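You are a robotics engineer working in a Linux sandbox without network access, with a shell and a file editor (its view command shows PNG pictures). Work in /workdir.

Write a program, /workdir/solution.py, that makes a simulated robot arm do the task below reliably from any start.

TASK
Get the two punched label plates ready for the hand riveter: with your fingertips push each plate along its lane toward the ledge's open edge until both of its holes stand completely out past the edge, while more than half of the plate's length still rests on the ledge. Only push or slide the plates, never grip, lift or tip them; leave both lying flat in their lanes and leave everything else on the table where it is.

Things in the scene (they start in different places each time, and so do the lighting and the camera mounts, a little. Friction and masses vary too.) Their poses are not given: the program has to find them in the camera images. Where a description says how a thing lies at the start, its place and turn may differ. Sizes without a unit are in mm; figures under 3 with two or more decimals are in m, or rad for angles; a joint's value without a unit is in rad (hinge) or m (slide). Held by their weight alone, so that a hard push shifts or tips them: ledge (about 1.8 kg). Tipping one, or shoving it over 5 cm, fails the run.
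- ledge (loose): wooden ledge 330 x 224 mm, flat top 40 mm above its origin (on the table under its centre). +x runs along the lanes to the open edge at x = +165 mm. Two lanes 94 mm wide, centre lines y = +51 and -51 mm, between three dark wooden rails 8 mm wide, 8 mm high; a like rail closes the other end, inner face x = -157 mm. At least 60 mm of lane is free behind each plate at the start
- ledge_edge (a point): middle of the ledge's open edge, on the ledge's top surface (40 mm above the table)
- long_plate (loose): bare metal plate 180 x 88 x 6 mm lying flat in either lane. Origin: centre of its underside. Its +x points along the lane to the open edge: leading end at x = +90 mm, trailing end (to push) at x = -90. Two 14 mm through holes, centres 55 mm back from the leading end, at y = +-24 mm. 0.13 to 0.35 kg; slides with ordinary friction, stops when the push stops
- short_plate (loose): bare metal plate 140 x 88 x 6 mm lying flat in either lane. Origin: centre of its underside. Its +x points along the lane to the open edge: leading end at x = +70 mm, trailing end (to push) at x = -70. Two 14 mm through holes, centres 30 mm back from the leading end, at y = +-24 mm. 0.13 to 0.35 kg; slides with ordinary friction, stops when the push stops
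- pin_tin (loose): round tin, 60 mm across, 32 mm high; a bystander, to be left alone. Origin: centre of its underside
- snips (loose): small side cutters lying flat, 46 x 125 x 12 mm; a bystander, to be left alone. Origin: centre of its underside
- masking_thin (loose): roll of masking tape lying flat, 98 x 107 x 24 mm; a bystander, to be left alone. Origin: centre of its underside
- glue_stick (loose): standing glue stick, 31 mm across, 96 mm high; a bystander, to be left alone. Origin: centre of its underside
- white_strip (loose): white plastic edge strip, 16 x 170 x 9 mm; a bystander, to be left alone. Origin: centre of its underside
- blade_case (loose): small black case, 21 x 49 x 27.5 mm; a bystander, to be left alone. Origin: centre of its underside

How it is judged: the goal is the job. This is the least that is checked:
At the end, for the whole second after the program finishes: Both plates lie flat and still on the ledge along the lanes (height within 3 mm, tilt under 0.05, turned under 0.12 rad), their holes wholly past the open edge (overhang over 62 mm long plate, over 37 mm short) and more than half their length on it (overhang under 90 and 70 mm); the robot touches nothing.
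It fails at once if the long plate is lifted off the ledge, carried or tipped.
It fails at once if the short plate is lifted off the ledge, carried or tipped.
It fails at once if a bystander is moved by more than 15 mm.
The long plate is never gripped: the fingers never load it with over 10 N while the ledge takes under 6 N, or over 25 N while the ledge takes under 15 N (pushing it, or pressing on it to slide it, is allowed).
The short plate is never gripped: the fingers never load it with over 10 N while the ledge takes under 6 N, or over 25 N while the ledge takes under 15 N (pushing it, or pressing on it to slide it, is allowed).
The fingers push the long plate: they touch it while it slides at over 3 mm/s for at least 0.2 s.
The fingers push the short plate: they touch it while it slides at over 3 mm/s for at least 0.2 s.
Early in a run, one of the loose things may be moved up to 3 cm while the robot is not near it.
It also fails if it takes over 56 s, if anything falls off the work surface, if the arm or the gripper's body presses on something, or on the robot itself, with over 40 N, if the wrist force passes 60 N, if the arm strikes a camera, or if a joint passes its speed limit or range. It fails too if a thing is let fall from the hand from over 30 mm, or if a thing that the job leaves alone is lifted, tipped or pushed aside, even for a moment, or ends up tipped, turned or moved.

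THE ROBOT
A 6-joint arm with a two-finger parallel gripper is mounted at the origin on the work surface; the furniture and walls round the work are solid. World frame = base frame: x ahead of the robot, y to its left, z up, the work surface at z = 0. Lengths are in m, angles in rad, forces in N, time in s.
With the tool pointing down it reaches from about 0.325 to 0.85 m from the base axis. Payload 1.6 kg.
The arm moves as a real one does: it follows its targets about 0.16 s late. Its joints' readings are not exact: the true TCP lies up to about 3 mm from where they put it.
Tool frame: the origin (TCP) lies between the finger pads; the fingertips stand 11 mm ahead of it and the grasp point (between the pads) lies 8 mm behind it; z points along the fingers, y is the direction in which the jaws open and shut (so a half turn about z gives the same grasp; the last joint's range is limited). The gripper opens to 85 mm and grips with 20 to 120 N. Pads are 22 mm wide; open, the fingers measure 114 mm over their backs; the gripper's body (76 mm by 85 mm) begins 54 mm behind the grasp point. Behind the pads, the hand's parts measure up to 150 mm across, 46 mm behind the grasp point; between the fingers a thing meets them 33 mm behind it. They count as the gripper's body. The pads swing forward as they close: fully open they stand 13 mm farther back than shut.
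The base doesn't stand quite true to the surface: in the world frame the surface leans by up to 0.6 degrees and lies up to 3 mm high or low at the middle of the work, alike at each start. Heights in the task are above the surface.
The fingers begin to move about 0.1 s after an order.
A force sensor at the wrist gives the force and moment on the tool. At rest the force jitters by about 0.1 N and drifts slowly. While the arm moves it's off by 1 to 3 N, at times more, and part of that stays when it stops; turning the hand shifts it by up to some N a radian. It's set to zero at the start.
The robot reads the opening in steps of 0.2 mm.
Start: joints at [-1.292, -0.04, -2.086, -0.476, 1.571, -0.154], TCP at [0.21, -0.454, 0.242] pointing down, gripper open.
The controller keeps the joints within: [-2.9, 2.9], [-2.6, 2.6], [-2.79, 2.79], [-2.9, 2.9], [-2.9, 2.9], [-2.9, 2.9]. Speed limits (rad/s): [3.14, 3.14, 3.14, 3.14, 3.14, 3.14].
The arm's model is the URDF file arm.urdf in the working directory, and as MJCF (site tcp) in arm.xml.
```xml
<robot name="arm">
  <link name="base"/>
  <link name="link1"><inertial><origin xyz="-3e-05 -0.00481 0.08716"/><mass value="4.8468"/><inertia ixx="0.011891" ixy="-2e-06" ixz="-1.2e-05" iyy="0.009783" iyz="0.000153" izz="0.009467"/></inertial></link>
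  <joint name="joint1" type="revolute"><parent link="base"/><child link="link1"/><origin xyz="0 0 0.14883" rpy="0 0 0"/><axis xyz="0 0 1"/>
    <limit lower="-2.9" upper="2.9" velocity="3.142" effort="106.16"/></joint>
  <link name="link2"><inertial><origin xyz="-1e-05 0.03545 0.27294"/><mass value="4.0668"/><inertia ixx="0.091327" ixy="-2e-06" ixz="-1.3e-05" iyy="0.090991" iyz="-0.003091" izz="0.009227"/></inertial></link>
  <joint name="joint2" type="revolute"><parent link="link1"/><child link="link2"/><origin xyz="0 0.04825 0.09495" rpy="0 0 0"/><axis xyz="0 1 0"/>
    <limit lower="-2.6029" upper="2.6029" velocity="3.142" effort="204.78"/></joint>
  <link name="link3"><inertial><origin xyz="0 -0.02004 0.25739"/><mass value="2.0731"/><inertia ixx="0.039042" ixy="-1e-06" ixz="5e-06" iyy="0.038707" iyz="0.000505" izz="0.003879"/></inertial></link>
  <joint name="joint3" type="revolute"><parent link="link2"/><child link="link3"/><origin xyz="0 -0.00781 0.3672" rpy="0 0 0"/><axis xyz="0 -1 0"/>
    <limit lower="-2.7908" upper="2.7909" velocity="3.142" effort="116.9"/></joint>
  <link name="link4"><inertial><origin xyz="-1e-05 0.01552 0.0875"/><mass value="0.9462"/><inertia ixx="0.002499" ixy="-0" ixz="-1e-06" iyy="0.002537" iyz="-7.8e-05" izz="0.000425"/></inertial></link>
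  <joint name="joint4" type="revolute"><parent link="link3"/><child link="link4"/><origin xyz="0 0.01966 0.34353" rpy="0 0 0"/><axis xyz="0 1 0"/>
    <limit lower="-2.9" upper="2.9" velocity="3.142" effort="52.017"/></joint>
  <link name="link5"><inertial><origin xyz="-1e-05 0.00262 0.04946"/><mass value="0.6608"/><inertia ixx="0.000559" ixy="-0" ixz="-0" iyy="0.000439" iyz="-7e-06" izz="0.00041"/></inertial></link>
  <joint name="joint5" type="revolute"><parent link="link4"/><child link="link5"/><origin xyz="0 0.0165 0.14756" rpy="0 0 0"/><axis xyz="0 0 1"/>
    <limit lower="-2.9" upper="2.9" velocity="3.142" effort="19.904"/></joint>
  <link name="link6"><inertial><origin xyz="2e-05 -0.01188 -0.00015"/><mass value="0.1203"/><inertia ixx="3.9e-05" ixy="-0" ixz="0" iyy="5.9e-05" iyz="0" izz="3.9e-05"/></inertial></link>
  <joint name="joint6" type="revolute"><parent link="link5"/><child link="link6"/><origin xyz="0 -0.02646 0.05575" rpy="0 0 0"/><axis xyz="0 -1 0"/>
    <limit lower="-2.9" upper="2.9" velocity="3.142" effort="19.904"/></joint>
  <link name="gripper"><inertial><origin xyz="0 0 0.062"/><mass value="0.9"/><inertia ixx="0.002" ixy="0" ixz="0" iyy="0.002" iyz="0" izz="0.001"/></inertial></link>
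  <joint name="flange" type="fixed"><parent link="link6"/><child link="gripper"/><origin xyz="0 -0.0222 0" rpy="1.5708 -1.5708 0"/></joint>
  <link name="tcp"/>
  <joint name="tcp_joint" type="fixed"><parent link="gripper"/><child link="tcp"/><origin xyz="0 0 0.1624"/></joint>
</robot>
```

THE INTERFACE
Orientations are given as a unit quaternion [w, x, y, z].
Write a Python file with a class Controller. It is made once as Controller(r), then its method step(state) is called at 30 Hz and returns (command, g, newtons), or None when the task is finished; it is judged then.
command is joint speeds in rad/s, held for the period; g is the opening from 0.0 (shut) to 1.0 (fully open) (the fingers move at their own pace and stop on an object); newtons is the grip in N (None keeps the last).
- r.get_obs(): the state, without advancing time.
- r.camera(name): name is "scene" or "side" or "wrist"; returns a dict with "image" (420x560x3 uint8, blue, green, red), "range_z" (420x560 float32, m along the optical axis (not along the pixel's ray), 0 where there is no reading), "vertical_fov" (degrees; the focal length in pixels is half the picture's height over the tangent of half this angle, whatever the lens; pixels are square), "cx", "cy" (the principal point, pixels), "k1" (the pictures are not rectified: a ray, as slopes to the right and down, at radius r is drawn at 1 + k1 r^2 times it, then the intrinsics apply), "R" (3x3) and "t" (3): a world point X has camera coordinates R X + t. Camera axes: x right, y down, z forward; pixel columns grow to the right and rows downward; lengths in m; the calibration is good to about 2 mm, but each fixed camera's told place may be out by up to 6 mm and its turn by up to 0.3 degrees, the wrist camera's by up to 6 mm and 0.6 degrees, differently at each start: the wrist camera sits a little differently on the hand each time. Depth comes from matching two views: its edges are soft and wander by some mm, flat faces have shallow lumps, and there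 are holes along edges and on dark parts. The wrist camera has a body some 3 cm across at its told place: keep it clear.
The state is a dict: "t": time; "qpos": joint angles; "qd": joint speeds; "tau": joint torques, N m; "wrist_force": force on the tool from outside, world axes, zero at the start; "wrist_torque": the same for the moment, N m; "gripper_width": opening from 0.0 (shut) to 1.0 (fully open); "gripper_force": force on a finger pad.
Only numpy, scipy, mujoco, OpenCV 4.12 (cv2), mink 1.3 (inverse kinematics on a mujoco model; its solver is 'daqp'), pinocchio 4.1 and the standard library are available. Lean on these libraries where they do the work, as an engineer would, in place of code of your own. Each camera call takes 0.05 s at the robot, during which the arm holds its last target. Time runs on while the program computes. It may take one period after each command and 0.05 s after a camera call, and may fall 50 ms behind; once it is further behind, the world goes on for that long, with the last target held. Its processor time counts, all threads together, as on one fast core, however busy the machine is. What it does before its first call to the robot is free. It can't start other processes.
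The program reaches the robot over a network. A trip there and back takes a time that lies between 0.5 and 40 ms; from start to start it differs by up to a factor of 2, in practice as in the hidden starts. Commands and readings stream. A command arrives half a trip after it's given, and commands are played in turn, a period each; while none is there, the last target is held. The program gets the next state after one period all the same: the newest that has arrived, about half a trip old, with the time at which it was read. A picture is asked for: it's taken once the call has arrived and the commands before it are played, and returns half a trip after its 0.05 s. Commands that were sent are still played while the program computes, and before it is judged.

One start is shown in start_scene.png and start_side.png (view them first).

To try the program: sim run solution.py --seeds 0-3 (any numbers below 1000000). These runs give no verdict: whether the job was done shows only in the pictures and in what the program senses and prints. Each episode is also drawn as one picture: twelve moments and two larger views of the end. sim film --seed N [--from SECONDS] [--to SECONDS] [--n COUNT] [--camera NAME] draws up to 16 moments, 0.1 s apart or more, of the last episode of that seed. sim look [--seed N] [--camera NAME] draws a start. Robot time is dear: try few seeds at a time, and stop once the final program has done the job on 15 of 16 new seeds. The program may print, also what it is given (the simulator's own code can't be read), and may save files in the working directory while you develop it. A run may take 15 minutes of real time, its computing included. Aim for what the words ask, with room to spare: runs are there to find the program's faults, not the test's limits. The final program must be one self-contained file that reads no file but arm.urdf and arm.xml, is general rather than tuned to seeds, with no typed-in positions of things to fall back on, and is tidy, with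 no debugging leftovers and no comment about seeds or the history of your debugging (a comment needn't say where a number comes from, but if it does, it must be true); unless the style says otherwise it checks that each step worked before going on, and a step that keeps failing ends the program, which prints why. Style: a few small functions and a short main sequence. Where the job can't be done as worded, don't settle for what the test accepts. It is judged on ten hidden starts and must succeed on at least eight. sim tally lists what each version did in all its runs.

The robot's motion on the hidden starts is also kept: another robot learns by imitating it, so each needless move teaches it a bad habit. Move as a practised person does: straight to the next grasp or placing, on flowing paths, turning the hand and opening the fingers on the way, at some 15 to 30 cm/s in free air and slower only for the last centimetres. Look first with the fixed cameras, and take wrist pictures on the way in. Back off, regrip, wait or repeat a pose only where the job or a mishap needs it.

View /workdir/start_scene.png

View /workdir/start_side.png

```bash
cd /workdir; ls -la; cat arm.xml; sim --help; nproc
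```

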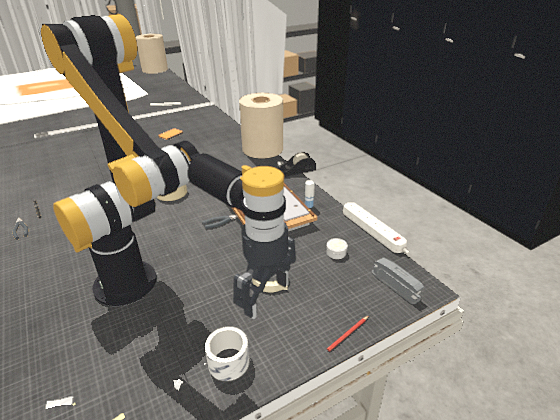

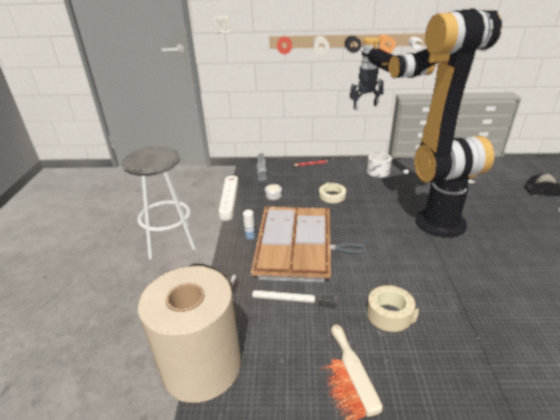

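```text
total 768
drwxr-xr-x  3 agent agent   4096 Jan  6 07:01 .
drwxr-xr-x 23 root  root    4096 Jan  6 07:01 ..
-rw-r--r--  1 agent agent   3058 Jan  1  1970 arm.urdf
-rw-r--r--  1 agent agent   2099 Jan  1  1970 arm.xml
drwxr-xr-x  2 agent agent   4096 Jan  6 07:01 pics
-rw-r--r--  1 agent agent 440963 Jan  1  1970 start_scene.png
-rw-r--r--  1 agent agent 320964 Jan  1  1970 start_side.png
<mujoco model="arm">
  <compiler angle="radian" eulerseq="XYZ"/>
  <worldbody>
    <body name="link1" pos="0 0 0.14883" euler="0 0 0">
      <joint name="joint1" axis="0 0 1" range="-2.9 2.9" armature="0.575"/>
      <inertial pos="-3e-05 -0.00481 0.08716" mass="4.8468" fullinertia="0.011891 0.009783 0.009467 -2e-06 -1.2e-05 0.000153"/>
      <body name="link2" pos="0 0.04825 0.09495" euler="0 0 0">
        <joint name="joint2" axis="0 1 0" range="-2.6029 2.6029" armature="0.982"/>
        <inertial pos="-1e-05 0.03545 0.27294" mass="4.0668" fullinertia="0.091327 0.090991 0.009227 -2e-06 -1.3e-05 -0.003091"/>
        <body name="link3" pos="0 -0.00781 0.3672" euler="0 0 0">
          <joint name="joint3" axis="0 -1 0" range="-2.7908 2.7909" armature="0.412"/>
          <inertial pos="0 -0.02004 0.25739" mass="2.0731" fullinertia="0.039042 0.038707 0.003879 -1e-06 5e-06 0.000505"/>
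          <body name="link4" pos="0 0.01966 0.34353" euler="0 0 0">
            <joint name="joint4" axis="0 1 0" range="-2.9 2.9" armature="0.0703"/>
            <inertial pos="-1e-05 0.01552 0.0875" mass="0.9462" fullinertia="0.002499 0.002537 0.000425 -0 -1e-06 -7.8e-05"/>
            <body name="link5" pos="0 0.0165 0.14756" euler="0 0 0">
              <joint name="joint5" axis="0 0 1" range="-2.9 2.9" armature="0.0204"/>
              <inertial pos="-1e-05 0.00262 0.04946" mass="0.6608" fullinertia="0.000559 0.000439 0.00041 -0 -0 -7e-06"/>
              <body name="link6" pos="0 -0.02646 0.05575" euler="0 0 0">
                <joint name="joint6" axis="0 -1 0" range="-2.9 2.9" armature="0.0141"/>
                <inertial pos="2e-05 -0.01188 -0.00015" mass="0.1203" fullinertia="3.9e-05 5.9e-05 3.9e-05 -0 0 0"/>
                <body name="gripper" pos="0 -0.0222 0" euler="1.5708 -1.5708 0">
                  <inertial pos="0 0 0.062" mass="0.9" diaginertia="0.002 0.002 0.001"/>
                  <site name="tcp" pos="0 0 0.1624"/>
                </body>
              </body>
            </body>
          </body>
        </body>
      </body>
    </body>
  </worldbody>
</mujoco>usage: sim [-h] {run,look,film,tally} ...

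positional arguments:
  {run,look,film,tally}

options:
  -h, --help            show this help message and exit
4
```

```bash
cd /workdir; for c in run look film tally; do sim $c --help; done; for s in 1 2 3; do sim look --seed $s; done; ls pics
```

```text
usage: sim run [-h] [--seeds SEEDS] [--film] program

positional arguments:
  program

options:
  -h, --help     show this help message and exit
  --seeds SEEDS
  --film
usage: sim look [-h] [--seed SEED] [--camera CAMERA]

options:
  -h, --help       show this help message and exit
  --seed SEED
  --camera CAMERA
usage: sim film [-h] [--seed SEED] [--from START] [--to STOP] [--n N]
                [--camera CAMERA]

options:
  -h, --help       show this help message and exit
  --seed SEED
  --from START
  --to STOP
  --n N
  --camera CAMERA
usage: sim tally [-h] [program]

positional arguments:
  program

options:
  -h, --help  show this help message and exit
picture: /workdir/pics/look_1.png
picture: /workdir/pics/look_2.png
picture: /workdir/pics/look_3.png
look_1.png
look_2.png
look_3.png
```

View /workdir/pics/look_1.png

View /workdir/pics/look_2.png

View /workdir/pics/look_3.png

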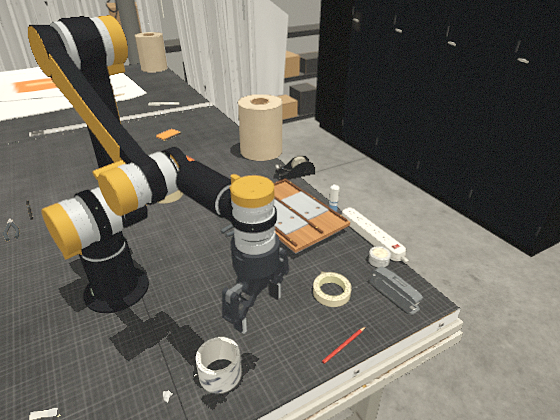

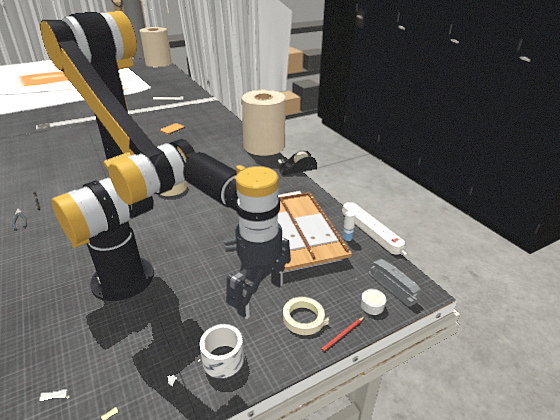

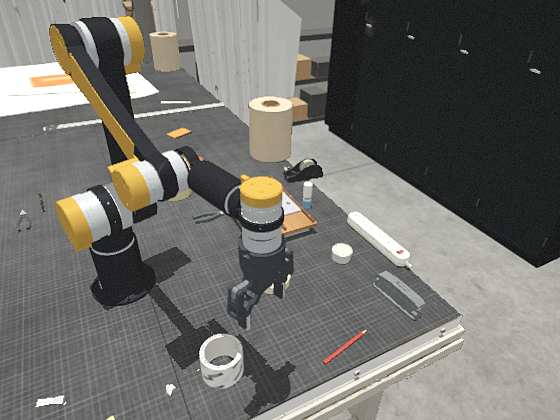

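```bash
cd /workdir; mkdir -p dev data; cat > dev/probe0.py <<'E'
import pickle, time, numpy as np
class Controller:
    def __init__(s, r):
        d={n:r.camera(n) for n in ("scene","side","wrist")}
        d["obs"]=r.get_obs()
        pickle.dump(d,open("/workdir/data/p0_%d.pkl"%int(time.time()*1000),"wb"))
        print(d["obs"])
        for n in ("scene","side","wrist"): print(n,{k:v for k,v in d[n].items() if k not in("image","range_z")})
    def step(s, st): return None
E
sim run dev/probe0.py --seeds 0-5; ls data pics
```

```text
seed 0: ran (1.47 s)
  peaks (forces smoothed over 0.04 s; joint_speed as a share of its limit): {'wrist_N': 0.01, 'joint_speed': 0.0}
  printed:
    {'t': 0.1667, 'qpos': array([-1.2916433 , -0.03979912, -2.08632683, -0.47338513,  1.56994675,
           -0.15379701]), 'qd': array([ 6.02953648e-04,  6.27471083e-04,  6.39225717e-04, -2.81977219e-03,
           -1.96816495e-03,  1.40248978e-05]), 'tau': array([-3.59763543e-03, -1.97987611e+01,  1.97109033e+01, -4.31878525e+00,
           -1.00452083e-02,  3.64388708e-03]), 'wrist_force': array([0.10715231, 0.02886034, 0.06559589]), 'wrist_torque': array([-0.00033616, -0.00381643,  0.00578771]), 'gripper_force': 0.0, 'gripper_width': 0.9988992974238876}
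    scene {'vertical_fov': 55.458091082889005, 'cx': 278.80994238502586, 'cy': 207.23318399698184, 'k1': 0.010849948221580622, 'R': array([[ 0.87134837, -0.4897002 , -0.03075286],
           [-0.29701662, -0.47653245, -0.82746478],
           [ 0.39055493,  0.73014419, -0.56067487]]), 't': array([-0.41778626,  0.21460086,  1.10505775])}
    side {'vertical_fov': 55.24142410488334, 'cx': 285.6785383612497, 'cy': 216.81667350419193, 'k1': -0.005279216932055876, 'R': array([[-0.99952442, -0.02967841, -0.00837445],
           [-0.00997157,  0.56803954, -0.82294086],
           [ 0.0291806 , -0.82246597, -0.56806533]]), 't': array([0.50924302, 0.03279972, 1.37684012])}
    wrist {'vertical_fov': 49.79708352592258, 'cx': 283.65805830502757, 'cy': 214.76463734636474, 'k1': -0.010204282853978657, 'R': array([[-9.08236443e-01, -4.18457059e-01,  5.03706764e-04],
           [-3.98363787e-01,  8.64992448e-01,  3.05113680e-01],
           [-1.28112676e-01,  2.76914705e-01, -9.52315803e-01]]), 't': array([0.00658161, 0.4340436 , 0.53189285])}
seed 1: ran (1.47 s)
  peaks (forces smoothed over 0.04 s; joint_speed as a share of its limit): {'wrist_N': 0.01, 'joint_speed': 0.0}
  printed:
    {'t': 0.1667, 'qpos': array([-1.29163738, -0.03978953, -2.08632399, -0.47338953,  1.56994529,
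           -0.15380088]), 'qd': array([ 1.73673824e-03, -8.90026247e-04,  3.05860587e-04, -8.27262220e-04,
           -7.40750032e-05, -1.88414698e-03]), 'tau': array([ 1.45605870e-02, -1.97900817e+01,  1.97190868e+01, -4.28031493e+00,
            1.55295600e-04, -6.95591541e-03]), 'wrist_force': array([-0.02065421,  0.17182415,  0.01671326]), 'wrist_torque': array([ 0.0043381 ,  0.00093667, -0.00053735]), 'gripper_force': 0.0, 'gripper_width': 0.9988992974238876}
    scene {'vertical_fov': 55.458091082889005, 'cx': 278.80994238502586, 'cy': 207.23318399698184, 'k1': 0.010849948221580622, 'R': array([[ 0.87321664, -0.48729834, -0.0057469 ],
           [-0.27679862, -0.48623593, -0.82882878],
           [ 0.40109253,  0.72533782, -0.55947281]]), 't': array([-0.44036367,  0.22255807,  1.08146399])}
    side {'vertical_fov': 55.24142410488334, 'cx': 285.6785383612497, 'cy': 216.81667350419193, 'k1': -0.005279216932055876, 'R': array([[-0.99990042, -0.01350019, -0.00410929],
           [-0.00449172,  0.58052353, -0.81423108],
           [ 0.01337781, -0.81413155, -0.58052636]]), 't': array([0.50548791, 0.02513516, 1.40221028])}
    wrist {'vertical_fov': 49.79708352592258, 'cx': 283.65805830502757, 'cy': 214.76463734636474, 'k1': -0.010204282853978657, 'R': array([[-9.08236443e-01, -4.18457059e-01,  5.03706764e-04],
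           [-3.98363787e-01,  8.64992448e-01,  3.05113680e-01],
           [-1.28112676e-01,  2.76914705e-01, -9.52315803e-01]]), 't': array([0.00657686, 0.43404389, 0.53188979])}
seed 2: ran (1.47 s)
  peaks (forces smoothed over 0.04 s; joint_speed as a share of its limit): {'wrist_N': 0.01, 'joint_speed': 0.0}
  printed:
    {'t': 0.1667, 'qpos': array([-1.29164108, -0.03979196, -2.08632458, -0.47339523,  1.56994449,
           -0.15380402]), 'qd': array([-2.09054486e-04,  8.11411118e-04, -8.28706994e-04, -4.46706979e-04,
           -4.10451628e-04,  3.82448616e-05]), 'tau': array([-8.69226342e-03, -1.97778937e+01,  1.97241014e+01, -4.29642478e+00,
            1.76100620e-02,  8.35686779e-03]), 'wrist_force': array([-0.03446019,  0.04249679, -0.01339538]), 'wrist_torque': array([-0.00173713,  0.00427401, -0.00217827]), 'gripper_force': 0.0, 'gripper_width': 0.9988992974238876}
    scene {'vertical_fov': 55.458091082889005, 'cx': 278.80994238502586, 'cy': 207.23318399698184, 'k1': 0.010849948221580622, 'R': array([[ 8.77479468e-01, -4.79613831e-01,  5.96383551e-04],
           [-2.70803778e-01, -4.96475694e-01, -8.24728561e-01],
           [ 3.95847315e-01,  7.23520876e-01, -5.65528465e-01]]), 't': array([-0.42926563,  0.20010034,  1.10979967])}
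    side {'vertical_fov': 55.24142410488334, 'cx': 285.6785383612497, 'cy': 216.81667350419193, 'k1': -0.005279216932055876, 'R': array([[-9.99514166e-01, -2.52311787e-02, -1.82980875e-02],
           [ 1.34877307e-04,  5.83575886e-01, -8.12058598e-01],
           [ 3.11675182e-02, -8.11666540e-01, -5.83288962e-01]]), 't': array([0.53531708, 0.01653414, 1.38593728])}
    wrist {'vertical_fov': 49.79708352592258, 'cx': 283.65805830502757, 'cy': 214.76463734636474, 'k1': -0.010204282853978657, 'R': array([[-9.08236443e-01, -4.18457059e-01,  5.03706764e-04],
           [-3.98363787e-01,  8.64992448e-01,  3.05113680e-01],
           [-1.28112676e-01,  2.76914705e-01, -9.52315803e-01]]), 't': array([0.0065607 , 0.43404825, 0.53189253])}
seed 3: ran (1.47 s)
  peaks (forces smoothed over 0.04 s; joint_speed as a share of its limit): {'wrist_N': 0.01, 'joint_speed': 0.0}
  printed:
    {'t': 0.1667, 'qpos': array([-1.29162748, -0.0397979 , -2.08632193, -0.47338561,  1.56994667,
           -0.15380517]), 'qd': array([ 1.50062651e-03,  8.48449980e-05, -2.07939918e-04, -6.04842008e-04,
            3.73329551e-04, -4.39569454e-04]), 'tau': array([ 2.31413925e-03, -1.97821512e+01,  1.97219578e+01, -4.27368937e+00,
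            9.56540076e-03, -7.13925470e-03]), 'wrist_force': array([-0.09504426, -0.02649117, -0.01881598]), 'wrist_torque': array([-0.00127202, -0.00392555, -0.00064938]), 'gripper_force': 0.0, 'gripper_width': 0.9988992974238876}
    scene {'vertical_fov': 55.458091082889005, 'cx': 278.80994238502586, 'cy': 207.23318399698184, 'k1': 0.010849948221580622, 'R': array([[ 0.88921242, -0.45709609,  0.01909027],
           [-0.24203141, -0.50542649, -0.82822996],
           [ 0.38822941,  0.73185192, -0.56006312]]), 't': array([-0.42660436,  0.20672663,  1.10312085])}
    side {'vertical_fov': 55.24142410488334, 'cx': 285.6785383612497, 'cy': 216.81667350419193, 'k1': -0.005279216932055876, 'R': array([[-0.99758726, -0.06511591,  0.02407444],
           [-0.05768242,  0.58447004, -0.80936241],
           [ 0.03863158, -0.8087983 , -0.5868159 ]]), 't': array([0.52107106, 0.03918978, 1.37896416])}
    wrist {'vertical_fov': 49.79708352592258, 'cx': 283.65805830502757, 'cy': 214.76463734636474, 'k1': -0.010204282853978657, 'R': array([[-9.08236443e-01, -4.18457059e-01,  5.03706764e-04],
           [-3.98363787e-01,  8.64992448e-01,  3.05113680e-01],
           [-1.28112676e-01,  2.76914705e-01, -9.52315803e-01]]), 't': array([0.00657491, 0.43404449, 0.53189046])}
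seed 4: ran (1.47 s)
  peaks (forces smoothed over 0.04 s; joint_speed as a share of its limit): {'wrist_N': 0.01, 'joint_speed': 0.0}
  printed:
    {'t': 0.1667, 'qpos': array([-1.29164445, -0.03979506, -2.08632125, -0.47338761,  1.56994506,
           -0.15380226]), 'qd': array([-6.26534105e-04, -3.99865192e-05,  2.48754297e-03,  9.33903814e-04,
           -1.15820547e-03,  1.04256870e-03]), 'tau': array([ 1.24018211e-02, -1.98006134e+01,  1.97011693e+01, -4.30555369e+00,
            2.54849630e-02,  5.14734783e-03]), 'wrist_force': array([-0.00073029,  0.00944339, -0.0286658 ]), 'wrist_torque': array([-0.00419127,  0.00182383,  0.00516341]), 'gripper_force': 0.0, 'gripper_width': 0.9988992974238876}
    scene {'vertical_fov': 55.458091082889005, 'cx': 278.80994238502586, 'cy': 207.23318399698184, 'k1': 0.010849948221580622, 'R': array([[ 8.75622446e-01, -4.82995942e-01, -5.02183913e-04],
           [-2.81439349e-01, -5.09375345e-01, -8.13221157e-01],
           [ 3.92526719e-01,  7.12216033e-01, -5.81954549e-01]]), 't': array([-0.43471892,  0.20792104,  1.09938319])}
    side {'vertical_fov': 55.24142410488334, 'cx': 285.6785383612497, 'cy': 216.81667350419193, 'k1': -0.005279216932055876, 'R': array([[-0.99757828, -0.06478197,  0.02531531],
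           [-0.0577563 ,  0.56877062, -0.82046584],
           [ 0.03875279, -0.81994102, -0.57113478]]), 't': array([0.52699847, 0.06873618, 1.39039299])}
    wrist {'vertical_fov': 49.79708352592258, 'cx': 283.65805830502757, 'cy': 214.76463734636474, 'k1': -0.010204282853978657, 'R': array([[-9.08236443e-01, -4.18457059e-01,  5.03706764e-04],
           [-3.98363787e-01,  8.64992448e-01,  3.05113680e-01],
           [-1.28112676e-01,  2.76914705e-01, -9.52315803e-01]]), 't': array([0.00658049, 0.43404284, 0.53188876])}
seed 5: ran (1.47 s)
  peaks (forces smoothed over 0.04 s; joint_speed as a share of its limit): {'wrist_N': 0.01, 'joint_speed': 0.0}
  printed:
    {'t': 0.175, 'qpos': array([-1.29163895, -0.03978978, -2.08631814, -0.47338228,  1.56993895,
           -0.15379716]), 'qd': array([-8.82419665e-04, -9.95848600e-04,  2.94415984e-04,  8.54886188e-05,
            2.57008661e-04,  6.44445065e-04]), 'tau': array([-6.95927674e-04, -1.97915536e+01,  1.97162142e+01, -4.29242708e+00,
            5.72944892e-03,  2.92085532e-03]), 'wrist_force': array([ 0.04403751, -0.10024517,  0.0213351 ]), 'wrist_torque': array([-0.00280796, -0.00061575,  0.00119617]), 'gripper_force': 0.0, 'gripper_width': 0.9988992974238876}
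    scene {'vertical_fov': 55.458091082889005, 'cx': 278.80994238502586, 'cy': 207.23318399698184, 'k1': 0.010849948221580622, 'R': array([[ 0.86539686, -0.50084822, -0.01547028],
           [-0.28630439, -0.46888541, -0.83556943],
           [ 0.41123967,  0.72752837, -0.54916701]]), 't': array([-0.43203501,  0.24400086,  1.07149824])}
    side {'vertical_fov': 55.24142410488334, 'cx': 285.6785383612497, 'cy': 216.81667350419193, 'k1': -0.005279216932055876, 'R': array([[-0.99988057, -0.00125939, -0.01540335],
           [ 0.01172398,  0.58757915, -0.80908175],
           [ 0.01006963, -0.80916571, -0.58749421]]), 't': array([ 5.11735147e-01, -6.94636266e-04,  1.38736371e+00])}
    wrist {'vertical_fov': 49.79708352592258, 'cx': 283.65805830502757, 'cy': 214.76463734636474, 'k1': -0.010204282853978657, 'R': array([[-9.08236443e-01, -4.18457059e-01,  5.03706764e-04],
           [-3.98363787e-01,  8.64992448e-01,  3.05113680e-01],
           [-1.28112676e-01,  2.76914705e-01, -9.52315803e-01]]), 't': array([0.00656331, 0.43404804, 0.53189413])}
6 run
data:
p0_1799218918443.pkl
p0_1799218918813.pkl
p0_1799218919122.pkl
p0_1799218919618.pkl
p0_1799218923467.pkl
p0_1799218923600.pkl

pics:
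look_1.png
look_2.png
look_3.png
```

```bash
cd /workdir; cat > dev/v.py <<'E'
import pickle, glob, numpy as np, cv2
def cloud(c):
    h,w=c["range_z"].shape
    f=h/2/np.tan(np.radians(c["vertical_fov"])/2)
    u,v=np.meshgrid(np.arange(w),np.arange(h))
    xd=(u-c["cx"])/f; yd=(v-c["cy"])/f
    x,y=xd,yd
    for _ in range(3):
        k=1+c["k1"]*(x*x+y*y); x,y=xd/k,yd/k
    z=c["range_z"]
    P=np.stack([x*z,y*z,z],-1)
    return (P-c["t"])@c["R"]
def project(c,X):
    h,w=c["range_z"].shape
    f=h/2/np.tan(np.radians(c["vertical_fov"])/2)
    P=X@c["R"].T+c["t"]
    x=P[...,0]/P[...,2];y=P[...,1]/P[...,2]
    k=1+c["k1"]*(x*x+y*y)
    return np.stack([c["cx"]+f*k*x,c["cy"]+f*k*y],-1)
def ortho(c,z=0.043,res=0.001,x=(0.25,0.8),y=(-0.3,0.3)):
    X,Y=np.meshgrid(np.arange(*x,res),np.arange(y[1],y[0],-res))
    uv=project(c,np.stack([X,Y,0*X+z],-1)).astype(np.float32)
    im=cv2.remap(c["image"],uv[...,0],uv[...,1],cv2.INTER_LINEAR)
    H=cloud(c)[...,2].astype(np.float32);H[c["range_z"]==0]=-1
    hm=cv2.remap(H,uv[...,0],uv[...,1],cv2.INTER_NEAREST)
    hc=cv2.applyColorMap(np.clip((hm+0.01)/0.07*255,0,255).astype(np.uint8),cv2.COLORMAP_TURBO);hc[hm<-.5]=0
    return im,hc
if __name__=="__main__":
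    rows=[]
    for f in sorted(glob.glob("data/p0_*")):
        d=pickle.load(open(f,"rb"))
        a,b=ortho(d["side"],res=0.0015);c,e=ortho(d["scene"],res=0.0015)
        rows.append(np.vstack([a,b,c]))
    cv2.imwrite("pics/o.png",np.hstack(rows))
    for n in d:
        if n!="obs":print(n,-d[n]["R"].T@d[n]["t"])
    cv2.imwrite("pics/w.png",d["wrist"]["image"])
    import mujoco
    m=mujoco.MjModel.from_xml_path("arm.xml");dd=mujoco.MjData(m);dd.qpos[:]=d["obs"]["qpos"];mujoco.mj_forward(m,dd)
    R=dd.site_xmat[0].reshape(3,3);p=dd.site_xpos[0];print(R,p)
    c=d["wrist"];print(R.T@(-c["R"].T@c["t"]-p),R.T@c["R"].T)
E
python dev/v.py
```

View /workdir/pics/o.png

View /workdir/pics/w.png

```text
scene [ 0.00762953 -0.88705596  0.80865853]
side [0.47581057 1.13508513 0.83715636]
wrist [ 0.24702528 -0.51997794  0.37409035]
[[ 4.19549972e-01 -9.07731066e-01 -1.46036372e-03]
 [-9.07728948e-01 -4.19552240e-01  2.01855588e-03]
 [-2.44500475e-03  4.78729361e-04 -9.99996896e-01]] [ 0.20946666 -0.4534259   0.24182133]
[ 0.07584553 -0.00610774 -0.1324578 ] [[-1.20621915e-03 -9.53058205e-01 -3.02784746e-01]
 [ 9.99999272e-01 -1.15626783e-03 -3.44230449e-04]
 [-2.20286087e-05 -3.02784941e-01  9.53058906e-01]]
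```

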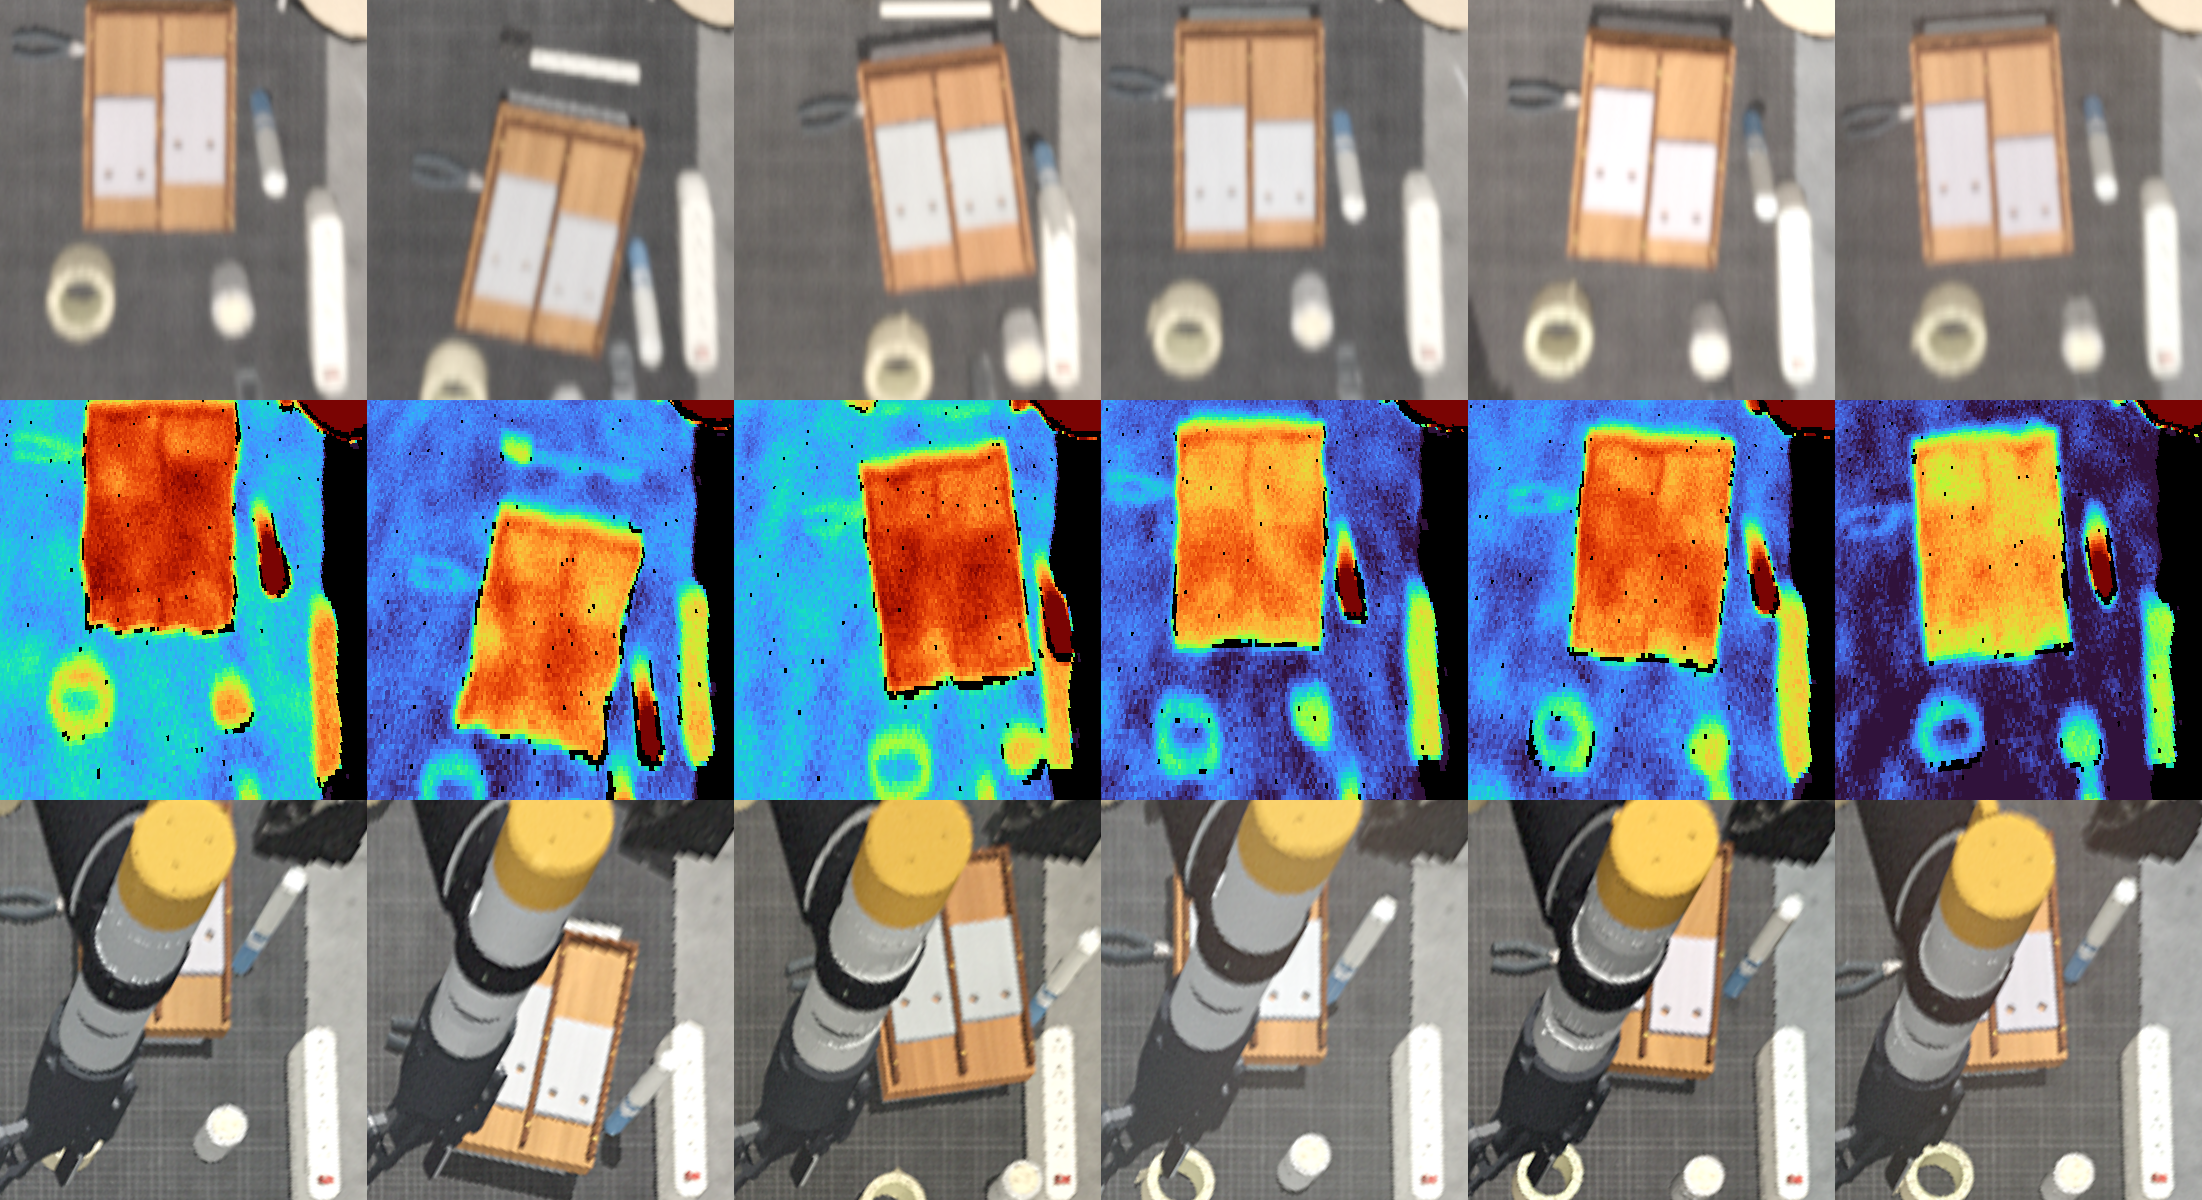

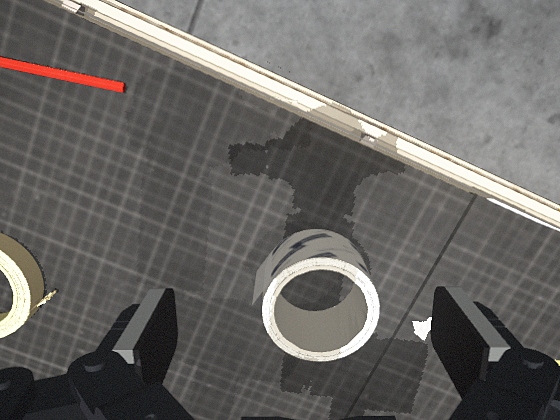

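```bash
cd /workdir; cat > dev/a.py <<'E'
import sys; sys.path.insert(0,"dev")
from v import *
rows=[]
for f in sorted(glob.glob("data/p0_*")):
    d=pickle.load(open(f,"rb")); c=d["side"]
    hsv=cv2.cvtColor(c["image"],cv2.COLOR_BGR2HSV)
    P=cloud(c)
    cr=(slice(190,300),slice(220,380))
    b=c["image"].astype(np.float32)
    w=(b[...,2]-b[...,0])/(b[...,2]+b[...,0]+1)
    t=[c["image"][cr],cv2.applyColorMap(np.clip(w*400,0,255).astype(np.uint8),cv2.COLORMAP_TURBO)[cr]]
    rows.append(cv2.resize(np.hstack(t),None,fx=3,fy=3,interpolation=cv2.INTER_NEAREST))
cv2.imwrite("pics/o.png",np.vstack([np.hstack(rows[i:i+2]) for i in (0,2,4)]))
E
python dev/a.py; python -c "
import mink,inspect;print(inspect.signature(mink.solve_ik),inspect.signature(mink.FrameTask))"
```

View /workdir/pics/o.png

```text
(configuration: mink.configuration.Configuration, tasks: Sequence[mink.tasks.task.BaseTask], dt: float, solver: str, damping: float = 1e-12, safety_break: bool = False, limits: Optional[Sequence[mink.limits.limit.Limit]] = None, constraints: Optional[Sequence[mink.tasks.task.Task]] = None, **kwargs) -> numpy.ndarray (frame_name: 'str | int', frame_type: 'str', position_cost: 'npt.ArrayLike', orientation_cost: 'npt.ArrayLike', gain: 'float' = 1.0, lm_damping: 'float' = 0.0)
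```

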